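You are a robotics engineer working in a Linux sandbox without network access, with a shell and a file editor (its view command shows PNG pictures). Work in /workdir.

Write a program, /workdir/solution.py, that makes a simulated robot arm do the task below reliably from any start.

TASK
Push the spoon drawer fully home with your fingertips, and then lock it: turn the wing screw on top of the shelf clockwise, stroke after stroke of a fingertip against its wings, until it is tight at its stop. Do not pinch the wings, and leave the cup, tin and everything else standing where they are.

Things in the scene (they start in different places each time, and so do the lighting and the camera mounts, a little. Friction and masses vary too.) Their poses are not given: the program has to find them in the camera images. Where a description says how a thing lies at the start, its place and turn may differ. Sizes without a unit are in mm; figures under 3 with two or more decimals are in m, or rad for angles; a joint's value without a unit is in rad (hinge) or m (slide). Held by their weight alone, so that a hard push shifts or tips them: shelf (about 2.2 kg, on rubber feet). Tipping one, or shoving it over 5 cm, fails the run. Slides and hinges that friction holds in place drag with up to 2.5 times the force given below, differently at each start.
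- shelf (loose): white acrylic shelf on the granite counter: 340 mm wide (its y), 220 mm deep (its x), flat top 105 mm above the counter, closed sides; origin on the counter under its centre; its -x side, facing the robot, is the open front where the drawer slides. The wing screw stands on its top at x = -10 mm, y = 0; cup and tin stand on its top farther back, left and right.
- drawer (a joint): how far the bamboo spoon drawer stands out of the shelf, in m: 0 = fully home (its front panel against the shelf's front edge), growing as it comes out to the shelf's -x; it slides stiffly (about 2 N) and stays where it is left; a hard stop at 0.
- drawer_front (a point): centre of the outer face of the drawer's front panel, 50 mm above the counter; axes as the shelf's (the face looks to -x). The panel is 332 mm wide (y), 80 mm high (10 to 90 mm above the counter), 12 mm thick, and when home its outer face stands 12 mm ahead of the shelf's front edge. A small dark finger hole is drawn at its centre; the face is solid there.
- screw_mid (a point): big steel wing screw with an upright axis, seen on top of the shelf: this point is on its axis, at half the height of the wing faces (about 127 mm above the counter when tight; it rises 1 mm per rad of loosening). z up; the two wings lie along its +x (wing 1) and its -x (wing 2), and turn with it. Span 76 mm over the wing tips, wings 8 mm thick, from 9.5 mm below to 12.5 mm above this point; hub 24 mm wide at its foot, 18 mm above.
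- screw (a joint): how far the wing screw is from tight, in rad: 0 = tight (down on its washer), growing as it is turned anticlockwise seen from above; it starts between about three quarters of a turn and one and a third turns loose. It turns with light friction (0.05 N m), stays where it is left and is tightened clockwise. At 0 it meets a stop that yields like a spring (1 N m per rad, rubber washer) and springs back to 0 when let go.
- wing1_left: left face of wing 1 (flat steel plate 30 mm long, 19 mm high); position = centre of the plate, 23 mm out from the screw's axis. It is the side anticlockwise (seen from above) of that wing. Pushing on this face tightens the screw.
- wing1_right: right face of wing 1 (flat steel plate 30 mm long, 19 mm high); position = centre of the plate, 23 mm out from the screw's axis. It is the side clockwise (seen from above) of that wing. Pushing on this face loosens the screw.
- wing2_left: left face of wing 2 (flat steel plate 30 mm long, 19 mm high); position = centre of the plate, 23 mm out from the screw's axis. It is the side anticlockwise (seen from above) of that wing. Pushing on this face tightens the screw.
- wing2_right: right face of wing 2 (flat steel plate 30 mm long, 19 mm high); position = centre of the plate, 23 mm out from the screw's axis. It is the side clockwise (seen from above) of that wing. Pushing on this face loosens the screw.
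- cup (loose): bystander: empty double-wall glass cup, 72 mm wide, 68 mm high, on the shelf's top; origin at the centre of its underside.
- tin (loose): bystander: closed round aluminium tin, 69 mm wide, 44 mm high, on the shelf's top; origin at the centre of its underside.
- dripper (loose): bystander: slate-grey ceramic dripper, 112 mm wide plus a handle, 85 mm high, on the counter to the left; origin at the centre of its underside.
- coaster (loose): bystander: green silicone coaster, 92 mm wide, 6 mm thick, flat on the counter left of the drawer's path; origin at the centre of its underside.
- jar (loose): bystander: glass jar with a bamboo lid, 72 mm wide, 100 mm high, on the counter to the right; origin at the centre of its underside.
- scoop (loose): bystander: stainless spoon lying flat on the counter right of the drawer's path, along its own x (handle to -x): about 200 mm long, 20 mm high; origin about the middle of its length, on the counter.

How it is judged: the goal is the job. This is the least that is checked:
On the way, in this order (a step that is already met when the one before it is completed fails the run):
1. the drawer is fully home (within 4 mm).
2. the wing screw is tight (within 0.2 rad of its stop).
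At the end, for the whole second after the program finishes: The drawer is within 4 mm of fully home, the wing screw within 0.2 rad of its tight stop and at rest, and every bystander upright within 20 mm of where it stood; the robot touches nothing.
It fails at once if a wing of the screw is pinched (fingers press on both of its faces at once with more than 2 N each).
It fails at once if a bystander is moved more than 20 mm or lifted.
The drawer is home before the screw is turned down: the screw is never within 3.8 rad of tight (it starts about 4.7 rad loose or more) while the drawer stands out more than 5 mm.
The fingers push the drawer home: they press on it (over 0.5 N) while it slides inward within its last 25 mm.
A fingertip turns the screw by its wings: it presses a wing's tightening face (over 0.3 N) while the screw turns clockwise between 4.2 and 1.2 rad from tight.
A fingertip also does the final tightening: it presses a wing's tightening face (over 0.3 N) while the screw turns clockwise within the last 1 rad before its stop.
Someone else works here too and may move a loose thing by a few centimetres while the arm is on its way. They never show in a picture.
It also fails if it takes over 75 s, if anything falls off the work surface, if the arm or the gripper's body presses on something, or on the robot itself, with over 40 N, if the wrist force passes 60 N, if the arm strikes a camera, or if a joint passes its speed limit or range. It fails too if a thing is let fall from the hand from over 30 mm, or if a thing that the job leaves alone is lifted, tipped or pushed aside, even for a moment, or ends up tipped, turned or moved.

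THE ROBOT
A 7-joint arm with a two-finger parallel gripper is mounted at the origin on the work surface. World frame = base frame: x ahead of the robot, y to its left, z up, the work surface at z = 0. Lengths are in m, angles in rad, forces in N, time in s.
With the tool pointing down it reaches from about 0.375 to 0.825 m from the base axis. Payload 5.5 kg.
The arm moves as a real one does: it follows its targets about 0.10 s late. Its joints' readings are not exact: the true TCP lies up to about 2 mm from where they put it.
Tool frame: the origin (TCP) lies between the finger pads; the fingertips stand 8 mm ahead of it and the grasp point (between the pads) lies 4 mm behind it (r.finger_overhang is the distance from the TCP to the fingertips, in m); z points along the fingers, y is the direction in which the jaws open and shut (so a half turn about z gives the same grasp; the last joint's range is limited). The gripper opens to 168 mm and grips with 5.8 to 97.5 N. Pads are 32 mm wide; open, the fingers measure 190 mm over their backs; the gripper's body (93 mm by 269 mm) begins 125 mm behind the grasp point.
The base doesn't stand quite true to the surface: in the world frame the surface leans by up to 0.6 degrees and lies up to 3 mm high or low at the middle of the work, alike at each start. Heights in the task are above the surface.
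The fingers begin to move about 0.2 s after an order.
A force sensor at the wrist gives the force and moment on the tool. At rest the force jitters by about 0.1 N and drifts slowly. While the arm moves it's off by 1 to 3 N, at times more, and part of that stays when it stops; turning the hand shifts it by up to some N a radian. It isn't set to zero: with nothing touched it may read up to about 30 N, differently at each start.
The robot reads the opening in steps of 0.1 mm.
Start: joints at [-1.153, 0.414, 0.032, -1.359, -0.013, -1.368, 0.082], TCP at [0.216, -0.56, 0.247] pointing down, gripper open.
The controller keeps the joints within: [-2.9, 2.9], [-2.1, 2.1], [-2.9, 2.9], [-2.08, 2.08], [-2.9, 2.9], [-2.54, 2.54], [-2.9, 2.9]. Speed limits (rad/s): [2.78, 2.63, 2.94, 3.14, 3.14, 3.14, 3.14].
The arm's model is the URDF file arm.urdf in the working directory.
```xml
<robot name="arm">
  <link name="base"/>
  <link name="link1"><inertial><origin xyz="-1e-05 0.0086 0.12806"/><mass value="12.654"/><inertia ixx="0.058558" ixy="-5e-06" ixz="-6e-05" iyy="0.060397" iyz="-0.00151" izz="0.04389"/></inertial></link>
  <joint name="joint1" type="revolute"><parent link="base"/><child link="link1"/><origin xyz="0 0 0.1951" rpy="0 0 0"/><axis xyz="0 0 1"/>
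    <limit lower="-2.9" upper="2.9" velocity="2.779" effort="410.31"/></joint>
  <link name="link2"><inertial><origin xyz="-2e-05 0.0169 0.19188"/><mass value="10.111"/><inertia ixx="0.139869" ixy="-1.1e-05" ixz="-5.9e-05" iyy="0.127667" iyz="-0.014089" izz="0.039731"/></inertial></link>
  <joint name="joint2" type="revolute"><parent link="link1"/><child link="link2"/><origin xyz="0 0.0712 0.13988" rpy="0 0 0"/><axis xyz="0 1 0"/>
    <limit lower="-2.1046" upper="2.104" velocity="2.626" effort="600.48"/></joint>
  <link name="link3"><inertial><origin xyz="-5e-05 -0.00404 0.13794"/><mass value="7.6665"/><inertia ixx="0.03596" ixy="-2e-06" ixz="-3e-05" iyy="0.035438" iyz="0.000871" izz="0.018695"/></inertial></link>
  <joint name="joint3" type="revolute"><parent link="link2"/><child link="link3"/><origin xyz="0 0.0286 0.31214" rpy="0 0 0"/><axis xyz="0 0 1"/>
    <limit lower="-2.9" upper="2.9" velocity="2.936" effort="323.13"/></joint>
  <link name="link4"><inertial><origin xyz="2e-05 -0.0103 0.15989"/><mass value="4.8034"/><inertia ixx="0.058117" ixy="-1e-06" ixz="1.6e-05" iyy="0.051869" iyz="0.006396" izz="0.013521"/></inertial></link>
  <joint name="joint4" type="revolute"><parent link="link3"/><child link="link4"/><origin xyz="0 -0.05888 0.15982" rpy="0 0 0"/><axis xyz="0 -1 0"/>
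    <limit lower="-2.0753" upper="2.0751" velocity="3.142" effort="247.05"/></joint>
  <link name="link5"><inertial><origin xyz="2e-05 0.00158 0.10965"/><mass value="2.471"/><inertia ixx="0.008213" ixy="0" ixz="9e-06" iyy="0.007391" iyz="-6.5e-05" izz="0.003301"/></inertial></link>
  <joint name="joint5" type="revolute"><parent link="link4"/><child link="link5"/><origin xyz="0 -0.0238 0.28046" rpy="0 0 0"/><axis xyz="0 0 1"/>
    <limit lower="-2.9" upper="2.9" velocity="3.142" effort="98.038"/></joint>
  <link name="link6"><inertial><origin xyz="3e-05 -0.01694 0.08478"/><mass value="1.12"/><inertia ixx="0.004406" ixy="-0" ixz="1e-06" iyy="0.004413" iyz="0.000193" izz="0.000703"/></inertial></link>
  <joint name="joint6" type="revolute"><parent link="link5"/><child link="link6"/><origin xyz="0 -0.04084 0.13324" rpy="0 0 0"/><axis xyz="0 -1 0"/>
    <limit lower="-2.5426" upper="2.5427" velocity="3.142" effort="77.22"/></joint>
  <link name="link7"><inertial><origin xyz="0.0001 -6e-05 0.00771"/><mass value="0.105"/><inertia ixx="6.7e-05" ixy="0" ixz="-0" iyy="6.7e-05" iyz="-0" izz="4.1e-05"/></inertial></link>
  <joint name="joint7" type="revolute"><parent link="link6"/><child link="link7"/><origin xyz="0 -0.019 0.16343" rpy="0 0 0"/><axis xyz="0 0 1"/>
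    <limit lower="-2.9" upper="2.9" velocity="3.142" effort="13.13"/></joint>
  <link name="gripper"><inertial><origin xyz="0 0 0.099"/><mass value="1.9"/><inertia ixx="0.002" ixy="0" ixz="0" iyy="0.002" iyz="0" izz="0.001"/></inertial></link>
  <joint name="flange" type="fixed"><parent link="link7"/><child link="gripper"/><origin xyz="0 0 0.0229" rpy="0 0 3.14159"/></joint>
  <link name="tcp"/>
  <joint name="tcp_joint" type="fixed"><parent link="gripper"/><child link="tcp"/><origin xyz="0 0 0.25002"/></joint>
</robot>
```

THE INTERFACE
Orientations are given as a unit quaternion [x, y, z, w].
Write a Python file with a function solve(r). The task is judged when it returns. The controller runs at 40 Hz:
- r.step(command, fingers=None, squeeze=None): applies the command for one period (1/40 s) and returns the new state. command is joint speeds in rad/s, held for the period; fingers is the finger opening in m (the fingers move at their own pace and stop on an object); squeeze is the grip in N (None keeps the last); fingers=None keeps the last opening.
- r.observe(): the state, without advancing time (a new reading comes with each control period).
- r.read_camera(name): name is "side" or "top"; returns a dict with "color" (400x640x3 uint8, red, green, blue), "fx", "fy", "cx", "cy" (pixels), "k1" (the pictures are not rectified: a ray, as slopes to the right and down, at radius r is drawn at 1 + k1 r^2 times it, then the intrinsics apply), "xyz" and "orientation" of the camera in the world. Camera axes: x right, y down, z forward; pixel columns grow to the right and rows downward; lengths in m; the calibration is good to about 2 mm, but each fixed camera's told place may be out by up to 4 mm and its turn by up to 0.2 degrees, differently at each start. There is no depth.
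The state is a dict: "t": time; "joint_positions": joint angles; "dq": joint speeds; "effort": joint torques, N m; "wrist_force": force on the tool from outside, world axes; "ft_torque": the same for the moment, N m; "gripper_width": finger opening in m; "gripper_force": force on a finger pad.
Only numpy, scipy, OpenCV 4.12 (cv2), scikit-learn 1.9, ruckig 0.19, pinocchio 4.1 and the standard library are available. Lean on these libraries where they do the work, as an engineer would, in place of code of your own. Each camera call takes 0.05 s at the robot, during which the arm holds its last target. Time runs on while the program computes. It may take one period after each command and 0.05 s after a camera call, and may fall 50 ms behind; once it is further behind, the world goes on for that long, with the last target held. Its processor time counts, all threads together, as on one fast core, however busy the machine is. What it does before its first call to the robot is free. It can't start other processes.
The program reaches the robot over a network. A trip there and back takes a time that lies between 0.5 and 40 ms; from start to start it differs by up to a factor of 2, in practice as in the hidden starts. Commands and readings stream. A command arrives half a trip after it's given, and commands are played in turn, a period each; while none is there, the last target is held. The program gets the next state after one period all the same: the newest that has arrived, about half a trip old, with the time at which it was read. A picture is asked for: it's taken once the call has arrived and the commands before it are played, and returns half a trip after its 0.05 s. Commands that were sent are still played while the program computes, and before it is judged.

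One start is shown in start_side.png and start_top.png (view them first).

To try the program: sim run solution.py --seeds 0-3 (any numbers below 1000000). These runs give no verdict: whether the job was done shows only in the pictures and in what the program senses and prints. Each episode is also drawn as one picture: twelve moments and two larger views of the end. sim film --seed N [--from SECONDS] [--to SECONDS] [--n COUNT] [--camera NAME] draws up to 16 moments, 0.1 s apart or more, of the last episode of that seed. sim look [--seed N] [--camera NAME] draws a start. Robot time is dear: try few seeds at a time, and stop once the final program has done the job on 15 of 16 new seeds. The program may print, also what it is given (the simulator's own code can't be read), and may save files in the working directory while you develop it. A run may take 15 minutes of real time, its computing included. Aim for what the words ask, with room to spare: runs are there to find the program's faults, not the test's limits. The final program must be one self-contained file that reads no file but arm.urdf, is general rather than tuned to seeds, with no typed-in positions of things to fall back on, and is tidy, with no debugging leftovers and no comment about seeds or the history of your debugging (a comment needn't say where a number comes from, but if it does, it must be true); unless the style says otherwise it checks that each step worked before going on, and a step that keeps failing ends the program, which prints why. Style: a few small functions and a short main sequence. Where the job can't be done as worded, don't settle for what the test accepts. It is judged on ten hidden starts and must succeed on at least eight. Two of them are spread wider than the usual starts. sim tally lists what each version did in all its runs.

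View /workdir/start_side.png

View /workdir/start_top.png

```bash
cd /workdir; ls -la; sim --help; sim run --help; sim look --help; sim film --help; nproc; cat arm.urdf | head -50
```

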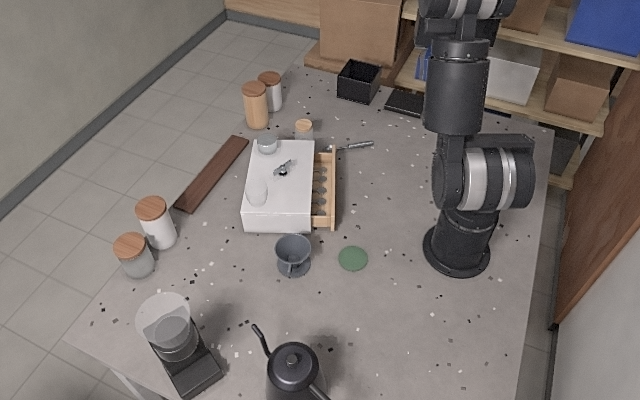

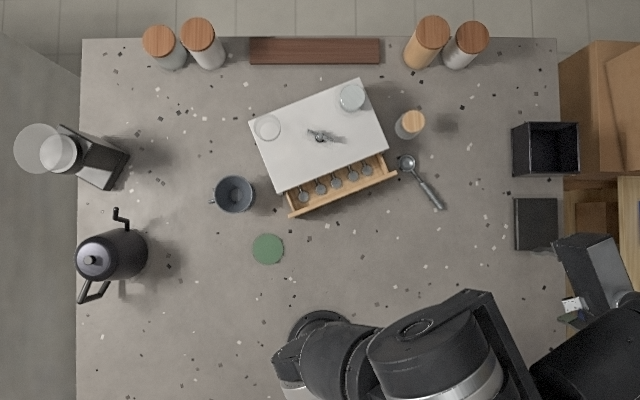

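```text
total 688
drwxr-xr-x  3 agent agent   4096 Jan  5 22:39 .
drwxr-xr-x 23 root  root    4096 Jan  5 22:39 ..
-rw-r--r--  1 agent agent   3487 Jan  1  1970 arm.urdf
drwxr-xr-x  2 agent agent   4096 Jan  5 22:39 pics
-rw-r--r--  1 agent agent 351446 Jan  1  1970 start_side.png
-rw-r--r--  1 agent agent 332803 Jan  1  1970 start_top.png
usage: sim [-h] {run,look,film,tally} ...

positional arguments:
  {run,look,film,tally}

options:
  -h, --help            show this help message and exit
usage: sim run [-h] [--seeds SEEDS] [--film] program

positional arguments:
  program

options:
  -h, --help     show this help message and exit
  --seeds SEEDS
  --film
usage: sim look [-h] [--seed SEED] [--camera CAMERA]

options:
  -h, --help       show this help message and exit
  --seed SEED
  --camera CAMERA
usage: sim film [-h] [--seed SEED] [--from START] [--to STOP] [--n N]
                [--camera CAMERA]

options:
  -h, --help       show this help message and exit
  --seed SEED
  --from START
  --to STOP
  --n N
  --camera CAMERA
4
<robot name="arm">
  <link name="base"/>
  <link name="link1"><inertial><origin xyz="-1e-05 0.0086 0.12806"/><mass value="12.654"/><inertia ixx="0.058558" ixy="-5e-06" ixz="-6e-05" iyy="0.060397" iyz="-0.00151" izz="0.04389"/></inertial></link>
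  <joint name="joint1" type="revolute"><parent link="base"/><child link="link1"/><origin xyz="0 0 0.1951" rpy="0 0 0"/><axis xyz="0 0 1"/>
    <limit lower="-2.9" upper="2.9" velocity="2.779" effort="410.31"/></joint>
  <link name="link2"><inertial><origin xyz="-2e-05 0.0169 0.19188"/><mass value="10.111"/><inertia ixx="0.139869" ixy="-1.1e-05" ixz="-5.9e-05" iyy="0.127667" iyz="-0.014089" izz="0.039731"/></inertial></link>
  <joint name="joint2" type="revolute"><parent link="link1"/><child link="link2"/><origin xyz="0 0.0712 0.13988" rpy="0 0 0"/><axis xyz="0 1 0"/>
    <limit lower="-2.1046" upper="2.104" velocity="2.626" effort="600.48"/></joint>
  <link name="link3"><inertial><origin xyz="-5e-05 -0.00404 0.13794"/><mass value="7.6665"/><inertia ixx="0.03596" ixy="-2e-06" ixz="-3e-05" iyy="0.035438" iyz="0.000871" izz="0.018695"/></inertial></link>
  <joint name="joint3" type="revolute"><parent link="link2"/><child link="link3"/><origin xyz="0 0.0286 0.31214" rpy="0 0 0"/><axis xyz="0 0 1"/>
    <limit lower="-2.9" upper="2.9" velocity="2.936" effort="323.13"/></joint>
  <link name="link4"><inertial><origin xyz="2e-05 -0.0103 0.15989"/><mass value="4.8034"/><inertia ixx="0.058117" ixy="-1e-06" ixz="1.6e-05" iyy="0.051869" iyz="0.006396" izz="0.013521"/></inertial></link>
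  <joint name="joint4" type="revolute"><parent link="link3"/><child link="link4"/><origin xyz="0 -0.05888 0.15982" rpy="0 0 0"/><axis xyz="0 -1 0"/>
    <limit lower="-2.0753" upper="2.0751" velocity="3.142" effort="247.05"/></joint>
  <link name="link5"><inertial><origin xyz="2e-05 0.00158 0.10965"/><mass value="2.471"/><inertia ixx="0.008213" ixy="0" ixz="9e-06" iyy="0.007391" iyz="-6.5e-05" izz="0.003301"/></inertial></link>
  <joint name="joint5" type="revolute"><parent link="link4"/><child link="link5"/><origin xyz="0 -0.0238 0.28046" rpy="0 0 0"/><axis xyz="0 0 1"/>
    <limit lower="-2.9" upper="2.9" velocity="3.142" effort="98.038"/></joint>
  <link name="link6"><inertial><origin xyz="3e-05 -0.01694 0.08478"/><mass value="1.12"/><inertia ixx="0.004406" ixy="-0" ixz="1e-06" iyy="0.004413" iyz="0.000193" izz="0.000703"/></inertial></link>
  <joint name="joint6" type="revolute"><parent link="link5"/><child link="link6"/><origin xyz="0 -0.04084 0.13324" rpy="0 0 0"/><axis xyz="0 -1 0"/>
    <limit lower="-2.5426" upper="2.5427" velocity="3.142" effort="77.22"/></joint>
  <link name="link7"><inertial><origin xyz="0.0001 -6e-05 0.00771"/><mass value="0.105"/><inertia ixx="6.7e-05" ixy="0" ixz="-0" iyy="6.7e-05" iyz="-0" izz="4.1e-05"/></inertial></link>
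  <joint name="joint7" type="revolute"><parent link="link6"/><child link="link7"/><origin xyz="0 -0.019 0.16343" rpy="0 0 0"/><axis xyz="0 0 1"/>
    <limit lower="-2.9" upper="2.9" velocity="3.142" effort="13.13"/></joint>
  <link name="gripper"><inertial><origin xyz="0 0 0.099"/><mass value="1.9"/><inertia ixx="0.002" ixy="0" ixz="0" iyy="0.002" iyz="0" izz="0.001"/></inertial></link>
  <joint name="flange" type="fixed"><parent link="link7"/><child link="gripper"/><origin xyz="0 0 0.0229" rpy="0 0 3.14159"/></joint>
  <link name="tcp"/>
  <joint name="tcp_joint" type="fixed"><parent link="gripper"/><child link="tcp"/><origin xyz="0 0 0.25002"/></joint>
</robot>
```

```bash
cd /workdir; mkdir -p data; cat > grab.py <<'E'
import pickle, os, numpy as np, time
def solve(r):
    d={n:[r.read_camera(n) for _ in range(3)] for n in ("top","side")}
    d['s']=r.observe()
    k=int(abs(d['top'][0]['xyz'][0])*1e7)
    pickle.dump(d,open(f'data/g_{k}.pkl','wb'))
    print(k,[x for x in dir(r) if x[0]!='_'], r.finger_overhang)
    for n in ("top","side"): print({a:b for a,b in d[n][0].items() if a!='color'})
    print(d['s'])
E
time sim run grab.py --seeds 0-11; ls data pics
```

```text
seed 0: ran (1.68 s)
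  peaks (forces smoothed over 0.04 s; joint_speed as a share of its limit): {'wrist_N': 0.09, 'joint_speed': 0.0}
  printed:
    3883240 ['MotionError', 'finger_overhang', 'observe', 'read_camera', 'step'] 0.008
    {'fx': 419.1996604902852, 'fy': 419.1996604902852, 'cx': 315.39275949528013, 'cy': 194.76181462361725, 'k1': -0.048072246456399056, 'xyz': array([0.38832401, 0.01939796, 1.23927686]), 'orientation': array([-0.70471744,  0.70873219, -0.02588155,  0.02005399])}
    {'fx': 462.53333238213867, 'fy': 462.53333238213867, 'cx': 320.42429779243434, 'cy': 187.30238559476712, 'k1': -0.06564324867560621, 'xyz': array([0.04471308, 0.94175505, 1.21448226]), 'orientation': array([-0.2044221 ,  0.90940414, -0.35490311,  0.07238437])}
    {'t': 0.375, 'joint_positions': array([-1.15348973,  0.4145696 ,  0.03213932, -1.35975722, -0.01311654,
           -1.3683794 ,  0.08150852]), 'dq': array([-2.72621339e-04,  1.72243202e-04,  1.11330371e-03, -8.88295855e-05,
           -7.72060581e-04, -9.49842302e-05, -8.61040328e-05]), 'effort': array([ 1.57386521e-01, -9.69923516e+01, -3.59662671e+00,  2.89950359e+01,
           -1.71000638e+00, -2.44033022e-02,  1.28704241e-02]), 'wrist_force': array([  9.470987  ,  18.25858618, -30.58325453]), 'ft_torque': array([ 0.59409557, -0.02651489,  0.17035753]), 'gripper_force': 0.0, 'gripper_width': 0.167634}
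seed 1: ran (1.67 s)
  peaks (forces smoothed over 0.04 s; joint_speed as a share of its limit): {'wrist_N': 0.09, 'joint_speed': 0.0}
  printed:
    3732578 ['MotionError', 'finger_overhang', 'observe', 'read_camera', 'step'] 0.008
    {'fx': 419.1996604902852, 'fy': 419.1996604902852, 'cx': 315.39275949528013, 'cy': 194.76181462361725, 'k1': -0.048072246456399056, 'xyz': array([0.37325784, 0.0293455 , 1.261845  ]), 'orientation': array([-0.69949153,  0.71365588, -0.02842369,  0.02447387])}
    {'fx': 462.53333238213867, 'fy': 462.53333238213867, 'cx': 320.42429779243434, 'cy': 187.30238559476712, 'k1': -0.06564324867560621, 'xyz': array([0.04420291, 0.95637312, 1.22857572]), 'orientation': array([-0.18450894,  0.91462326, -0.35106808,  0.0785617 ])}
    {'t': 0.3667, 'joint_positions': array([-1.15347564,  0.41456372,  0.03215417, -1.35975438, -0.01311136,
           -1.36841229,  0.08148201]), 'dq': array([-7.53092887e-05,  3.40993199e-04, -9.09331141e-06,  1.20589009e-04,
           -2.27988713e-04, -1.99994976e-05, -5.21213707e-05]), 'effort': array([ 1.98467560e-01, -9.68556475e+01, -3.60927397e+00,  2.89913634e+01,
           -1.74056203e+00, -3.57118868e-02,  4.25693223e-04]), 'wrist_force': array([  2.98566619, -17.46145178,  -7.97082751]), 'ft_torque': array([ 0.04025676, -0.00211796,  0.02641924]), 'gripper_force': 0.0, 'gripper_width': 0.167634}
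seed 2: ran (1.65 s)
  peaks (forces smoothed over 0.04 s; joint_speed as a share of its limit): {'wrist_N': 0.09, 'joint_speed': 0.0}
  printed:
    3829294 ['MotionError', 'finger_overhang', 'observe', 'read_camera', 'step'] 0.008
    {'fx': 419.1996604902852, 'fy': 419.1996604902852, 'cx': 315.39275949528013, 'cy': 194.76181462361725, 'k1': -0.048072246456399056, 'xyz': array([0.38292943, 0.04727469, 1.26483131]), 'orientation': array([ 0.71222374, -0.70092337,  0.03556716, -0.01336964])}
    {'fx': 462.53333238213867, 'fy': 462.53333238213867, 'cx': 320.42429779243434, 'cy': 187.30238559476712, 'k1': -0.06564324867560621, 'xyz': array([0.03989116, 0.95919524, 1.24995635]), 'orientation': array([-0.20192562,  0.91021368, -0.35339027,  0.07650106])}
    {'t': 0.35, 'joint_positions': array([-1.15350211,  0.41455593,  0.03214737, -1.35975185, -0.01312116,
           -1.36838587,  0.08147662]), 'dq': array([ 8.06583433e-05,  6.12474860e-04, -9.02975346e-04, -5.58454154e-04,
            1.29707559e-03, -5.04309426e-04,  2.18612143e-04]), 'effort': array([ 1.92188572e-01, -9.65240794e+01, -3.60871495e+00,  2.89755585e+01,
           -1.72498871e+00, -3.21309248e-02,  1.53983835e-02]), 'wrist_force': array([ -0.6315457 ,  -6.86479357, -26.37910952]), 'ft_torque': array([ 0.16359032, -0.3914462 ,  0.09738813]), 'gripper_force': 0.0, 'gripper_width': 0.167634}
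seed 3: ran (1.68 s)
  peaks (forces smoothed over 0.04 s; joint_speed as a share of its limit): {'wrist_N': 0.09, 'joint_speed': 0.0}
  printed:
    3961897 ['MotionError', 'finger_overhang', 'observe', 'read_camera', 'step'] 0.008
    {'fx': 419.1996604902852, 'fy': 419.1996604902852, 'cx': 315.39275949528013, 'cy': 194.76181462361725, 'k1': -0.048072246456399056, 'xyz': array([0.3961898 , 0.03035992, 1.26628058]), 'orientation': array([ 0.7151402 , -0.69868943,  0.01239418, -0.01593593])}
    {'fx': 462.53333238213867, 'fy': 462.53333238213867, 'cx': 320.42429779243434, 'cy': 187.30238559476712, 'k1': -0.06564324867560621, 'xyz': array([0.02430466, 0.96369028, 1.21407792]), 'orientation': array([-0.19770299,  0.90666081, -0.36509046,  0.07475731])}
    {'t': 0.375, 'joint_positions': array([-1.15347641,  0.41455773,  0.03216798, -1.35974388, -0.0131264 ,
           -1.36841044,  0.08150362]), 'dq': array([-0.00013193,  0.00048335, -0.00022319, -0.00038902,  0.00076803,
            0.00048815,  0.0002079 ]), 'effort': array([ 1.84002527e-01, -9.70244199e+01, -3.59786792e+00,  2.89771508e+01,
           -1.73903561e+00, -3.63008290e-02,  2.49176494e-02]), 'wrist_force': array([ 8.63913364, -0.12077302,  0.73904945]), 'ft_torque': array([-0.00918634, -0.11155152,  0.07018954]), 'gripper_force': 0.0, 'gripper_width': 0.167634}
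seed 4: ran (1.7 s)
  peaks (forces smoothed over 0.04 s; joint_speed as a share of its limit): {'wrist_N': 0.09, 'joint_speed': 0.0}
  printed:
    3738973 ['MotionError', 'finger_overhang', 'observe', 'read_camera', 'step'] 0.008
    {'fx': 419.1996604902852, 'fy': 419.1996604902852, 'cx': 315.39275949528013, 'cy': 194.76181462361725, 'k1': -0.048072246456399056, 'xyz': array([0.37389736, 0.01655769, 1.26618253]), 'orientation': array([ 0.71114361, -0.70192918,  0.02441718, -0.03120901])}
    {'fx': 462.53333238213867, 'fy': 462.53333238213867, 'cx': 320.42429779243434, 'cy': 187.30238559476712, 'k1': -0.06564324867560621, 'xyz': array([0.0599068 , 0.93000238, 1.24323796]), 'orientation': array([-0.18422647,  0.91715053, -0.34690918,  0.0674503 ])}
    {'t': 0.3917, 'joint_positions': array([-1.15349688,  0.4145391 ,  0.03214305, -1.35975275, -0.01313374,
           -1.36840605,  0.08149613]), 'dq': array([ 0.00113765, -0.00039616,  0.0001056 , -0.00052081, -0.00028094,
            0.0005661 ,  0.0003582 ]), 'effort': array([ 1.91185885e-01, -9.73397379e+01, -3.63465903e+00,  2.89751674e+01,
           -1.74120149e+00, -3.53533823e-02, -1.07945816e-02]), 'wrist_force': array([-21.61167617,  -1.9519343 ,  -6.63129626]), 'ft_torque': array([-0.09439329,  0.58951186,  0.15027569]), 'gripper_force': 0.0, 'gripper_width': 0.167634}
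seed 5: ran (1.67 s)
  peaks (forces smoothed over 0.04 s; joint_speed as a share of its limit): {'wrist_N': 0.09, 'joint_speed': 0.0}
  printed:
    3821855 ['MotionError', 'finger_overhang', 'observe', 'read_camera', 'step'] 0.008
    {'fx': 419.1996604902852, 'fy': 419.1996604902852, 'cx': 315.39275949528013, 'cy': 194.76181462361725, 'k1': -0.048072246456399056, 'xyz': array([0.3821856 , 0.04179144, 1.25313483]), 'orientation': array([-0.70170624,  0.71174336, -0.02949368,  0.01264346])}
    {'fx': 462.53333238213867, 'fy': 462.53333238213867, 'cx': 320.42429779243434, 'cy': 187.30238559476712, 'k1': -0.06564324867560621, 'xyz': array([0.0283219 , 0.95328308, 1.23290519]), 'orientation': array([-0.18545173,  0.91209258, -0.35625116,  0.08234013])}
    {'t': 0.3667, 'joint_positions': array([-1.15349482,  0.41458365,  0.03212721, -1.35976776, -0.01310547,
           -1.36841118,  0.08148552]), 'dq': array([-1.52339369e-04, -4.09779968e-04, -6.09398062e-04, -6.77804518e-04,
           -7.02267304e-04,  2.65170576e-04, -6.46816726e-05]), 'effort': array([ 1.71788870e-01, -9.68258632e+01, -3.62346635e+00,  2.89800334e+01,
           -1.74643424e+00, -3.06597567e-02,  1.02273984e-02]), 'wrist_force': array([  3.97479063, -21.63037013,  -4.15302448]), 'ft_torque': array([-1.47101193, -0.16636524, -0.62878528]), 'gripper_force': 0.0, 'gripper_width': 0.167634}
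seed 6: ran (1.67 s)
  peaks (forces smoothed over 0.04 s; joint_speed as a share of its limit): {'wrist_N': 0.09, 'joint_speed': 0.0}
  printed:
    4102349 ['MotionError', 'finger_overhang', 'observe', 'read_camera', 'step'] 0.008
    {'fx': 419.1996604902852, 'fy': 419.1996604902852, 'cx': 315.39275949528013, 'cy': 194.76181462361725, 'k1': -0.048072246456399056, 'xyz': array([0.41023499, 0.01530057, 1.2543072 ]), 'orientation': array([ 0.7111706 , -0.70260489,  0.01930565, -0.01449307])}
    {'fx': 462.53333238213867, 'fy': 462.53333238213867, 'cx': 320.42429779243434, 'cy': 187.30238559476712, 'k1': -0.06564324867560621, 'xyz': array([0.04566837, 0.94050743, 1.22617738]), 'orientation': array([-0.1995662 ,  0.90931384, -0.35857068,  0.06891117])}
    {'t': 0.3667, 'joint_positions': array([-1.15350793,  0.41454959,  0.0321607 , -1.3597624 , -0.01313486,
           -1.36838192,  0.08149047]), 'dq': array([-0.0004813 , -0.00136972, -0.00019671, -0.00051585,  0.00046498,
            0.0005171 , -0.00074216]), 'effort': array([ 1.84386721e-01, -9.68206702e+01, -3.61775655e+00,  2.89764733e+01,
           -1.74133311e+00, -2.15767090e-02,  4.07053711e-03]), 'wrist_force': array([-9.66817958, 24.52982113,  2.75640634]), 'ft_torque': array([ 0.75165173,  0.37442764, -0.73106529]), 'gripper_force': 0.0, 'gripper_width': 0.167634}
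seed 7: ran (1.67 s)
  peaks (forces smoothed over 0.04 s; joint_speed as a share of its limit): {'wrist_N': 0.09, 'joint_speed': 0.0}
  printed:
    3705815 ['MotionError', 'finger_overhang', 'observe', 'read_camera', 'step'] 0.008
    {'fx': 419.1996604902852, 'fy': 419.1996604902852, 'cx': 315.39275949528013, 'cy': 194.76181462361725, 'k1': -0.048072246456399056, 'xyz': array([0.3705815 , 0.02088068, 1.24538779]), 'orientation': array([ 0.71663672, -0.69640509,  0.02324681, -0.03018857])}
    {'fx': 462.53333238213867, 'fy': 462.53333238213867, 'cx': 320.42429779243434, 'cy': 187.30238559476712, 'k1': -0.06564324867560621, 'xyz': array([0.02673313, 0.93649204, 1.23370146]), 'orientation': array([-0.18846321,  0.91669563, -0.34303824,  0.0804705 ])}
    {'t': 0.3667, 'joint_positions': array([-1.15351746,  0.414569  ,  0.03214215, -1.35974452, -0.01311174,
           -1.36842159,  0.08147797]), 'dq': array([-0.00066522,  0.0010134 , -0.00079354, -0.00029273, -0.00053235,
            0.00133463,  0.00030562]), 'effort': array([ 1.84871303e-01, -9.68479759e+01, -3.59190206e+00,  2.89425491e+01,
           -1.73487318e+00, -8.24601493e-03,  7.48273509e-03]), 'wrist_force': array([  4.98948988, -17.16154674,   1.9545978 ]), 'ft_torque': array([-0.40224984, -0.13979798, -0.16906198]), 'gripper_force': 0.0, 'gripper_width': 0.167634}
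seed 8: ran (1.67 s)
  peaks (forces smoothed over 0.04 s; joint_speed as a share of its limit): {'wrist_N': 0.09, 'joint_speed': 0.0}
  printed:
    4042251 ['MotionError', 'finger_overhang', 'observe', 'read_camera', 'step'] 0.008
    {'fx': 419.1996604902852, 'fy': 419.1996604902852, 'cx': 315.39275949528013, 'cy': 194.76181462361725, 'k1': -0.048072246456399056, 'xyz': array([0.4042251 , 0.03938299, 1.2560322 ]), 'orientation': array([ 0.71539927, -0.69815661,  0.02737572, -0.00563962])}
    {'fx': 462.53333238213867, 'fy': 462.53333238213867, 'cx': 320.42429779243434, 'cy': 187.30238559476712, 'k1': -0.06564324867560621, 'xyz': array([0.05980927, 0.94472793, 1.25168936]), 'orientation': array([-0.19104043,  0.91439412, -0.34966272,  0.07157459])}
    {'t': 0.375, 'joint_positions': array([-1.15349306,  0.41455775,  0.03212392, -1.35975403, -0.01310445,
           -1.36840815,  0.08150806]), 'dq': array([-0.00013301,  0.00014131,  0.00058022, -0.00083951,  0.00071572,
            0.00073866, -0.00047998]), 'effort': array([ 1.84986251e-01, -9.69973956e+01, -3.63283124e+00,  2.89448255e+01,
           -1.72253308e+00, -2.06556978e-02, -6.91946020e-04]), 'wrist_force': array([-0.54750407,  1.02811192, 15.43660011]), 'ft_torque': array([ 0.26539959, -0.06229421,  0.01000143]), 'gripper_force': 0.0, 'gripper_width': 0.167634}
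seed 9: ran (1.68 s)
  peaks (forces smoothed over 0.04 s; joint_speed as a share of its limit): {'wrist_N': 0.09, 'joint_speed': 0.0}
  printed:
    3813135 ['MotionError', 'finger_overhang', 'observe', 'read_camera', 'step'] 0.008
    {'fx': 419.1996604902852, 'fy': 419.1996604902852, 'cx': 315.39275949528013, 'cy': 194.76181462361725, 'k1': -0.048072246456399056, 'xyz': array([0.38131358, 0.02820774, 1.26556972]), 'orientation': array([-0.69734611,  0.71577063, -0.02933935,  0.02280372])}
    {'fx': 462.53333238213867, 'fy': 462.53333238213867, 'cx': 320.42429779243434, 'cy': 187.30238559476712, 'k1': -0.06564324867560621, 'xyz': array([0.05816344, 0.95777812, 1.23774551]), 'orientation': array([-0.20715399,  0.91038093, -0.35135519,  0.06959392])}
    {'t': 0.375, 'joint_positions': array([-1.15351766,  0.41455115,  0.03216508, -1.35974108, -0.01312539,
           -1.36840846,  0.08152614]), 'dq': array([ 1.19084156e-04,  9.00166172e-05, -1.92789760e-04, -3.27373278e-04,
            7.55227860e-04,  1.02898659e-04,  2.83402725e-04]), 'effort': array([ 1.80390185e-01, -9.70207611e+01, -3.59531868e+00,  2.89929265e+01,
           -1.72666649e+00, -2.07875521e-02, -1.35456858e-02]), 'wrist_force': array([ -9.48714902,  -6.76511926, -13.66335216]), 'ft_torque': array([-0.20370878,  0.03187308,  0.12710062]), 'gripper_force': 0.0, 'gripper_width': 0.167634}
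seed 10: ran (1.67 s)
  peaks (forces smoothed over 0.04 s; joint_speed as a share of its limit): {'wrist_N': 0.09, 'joint_speed': 0.0}
  printed:
    4088596 ['MotionError', 'finger_overhang', 'observe', 'read_camera', 'step'] 0.008
    {'fx': 419.1996604902852, 'fy': 419.1996604902852, 'cx': 315.39275949528013, 'cy': 194.76181462361725, 'k1': -0.048072246456399056, 'xyz': array([0.40885969, 0.02153074, 1.27181935]), 'orientation': array([ 0.71583508, -0.69812295,  0.01367939, -0.00416567])}
    {'fx': 462.53333238213867, 'fy': 462.53333238213867, 'cx': 320.42429779243434, 'cy': 187.30238559476712, 'k1': -0.06564324867560621, 'xyz': array([0.06188553, 0.9590982 , 1.25208334]), 'orientation': array([-0.20263312,  0.91129558, -0.35224406,  0.06636493])}
    {'t': 0.3667, 'joint_positions': array([-1.15347241,  0.41457525,  0.0321428 , -1.35974343, -0.01313376,
           -1.36840162,  0.08149722]), 'dq': array([ 0.00167474,  0.00019861,  0.00048782,  0.00034113,  0.00073424,
           -0.00016071, -0.00093176]), 'effort': array([ 1.84648928e-01, -9.68309285e+01, -3.59795416e+00,  2.89890818e+01,
           -1.74126345e+00, -2.00217706e-02, -3.11145625e-03]), 'wrist_force': array([ 5.99627821, 31.69791909, 18.17706904]), 'ft_torque': array([-0.40903229,  0.74540845, -1.14660748]), 'gripper_force': 0.0, 'gripper_width': 0.167634}
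seed 11: ran (1.68 s)
  peaks (forces smoothed over 0.04 s; joint_speed as a share of its limit): {'wrist_N': 0.09, 'joint_speed': 0.0}
  printed:
    3802571 ['MotionError', 'finger_overhang', 'observe', 'read_camera', 'step'] 0.008
    {'fx': 419.1996604902852, 'fy': 419.1996604902852, 'cx': 315.39275949528013, 'cy': 194.76181462361725, 'k1': -0.048072246456399056, 'xyz': array([0.38025711, 0.02195221, 1.27163379]), 'orientation': array([-0.70431052,  0.70905977, -0.0213425 ,  0.02693391])}
    {'fx': 462.53333238213867, 'fy': 462.53333238213867, 'cx': 320.42429779243434, 'cy': 187.30238559476712, 'k1': -0.06564324867560621, 'xyz': array([0.05068853, 0.94009495, 1.25487519]), 'orientation': array([-0.18868347,  0.91881286, -0.33949985,  0.0701522 ])}
    {'t': 0.375, 'joint_positions': array([-1.15352304,  0.41458241,  0.03215026, -1.35974648, -0.01312599,
           -1.36839311,  0.08152751]), 'dq': array([-0.00046826,  0.00039827,  0.00011924, -0.0003478 , -0.00055339,
           -0.00022249,  0.00016043]), 'effort': array([ 1.65981183e-01, -9.70037225e+01, -3.61083353e+00,  2.89935117e+01,
           -1.71831871e+00, -4.57502532e-02,  4.83331234e-03]), 'wrist_force': array([-14.28812947,   9.40401035, -10.81056534]), 'ft_torque': array([ 0.06262935,  0.02854962, -0.05862321]), 'gripper_force': 0.0, 'gripper_width': 0.167634}
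12 run
data:
g_3705815.pkl
g_3732578.pkl
g_3738973.pkl
g_3802571.pkl
g_3813135.pkl
g_3821855.pkl
g_3829294.pkl
g_3883240.pkl
g_3961897.pkl
g_4042251.pkl
g_4088596.pkl
g_4102349.pkl

pics:

real	0m12.287s
user	0m0.025s
sys	0m0.009s
```

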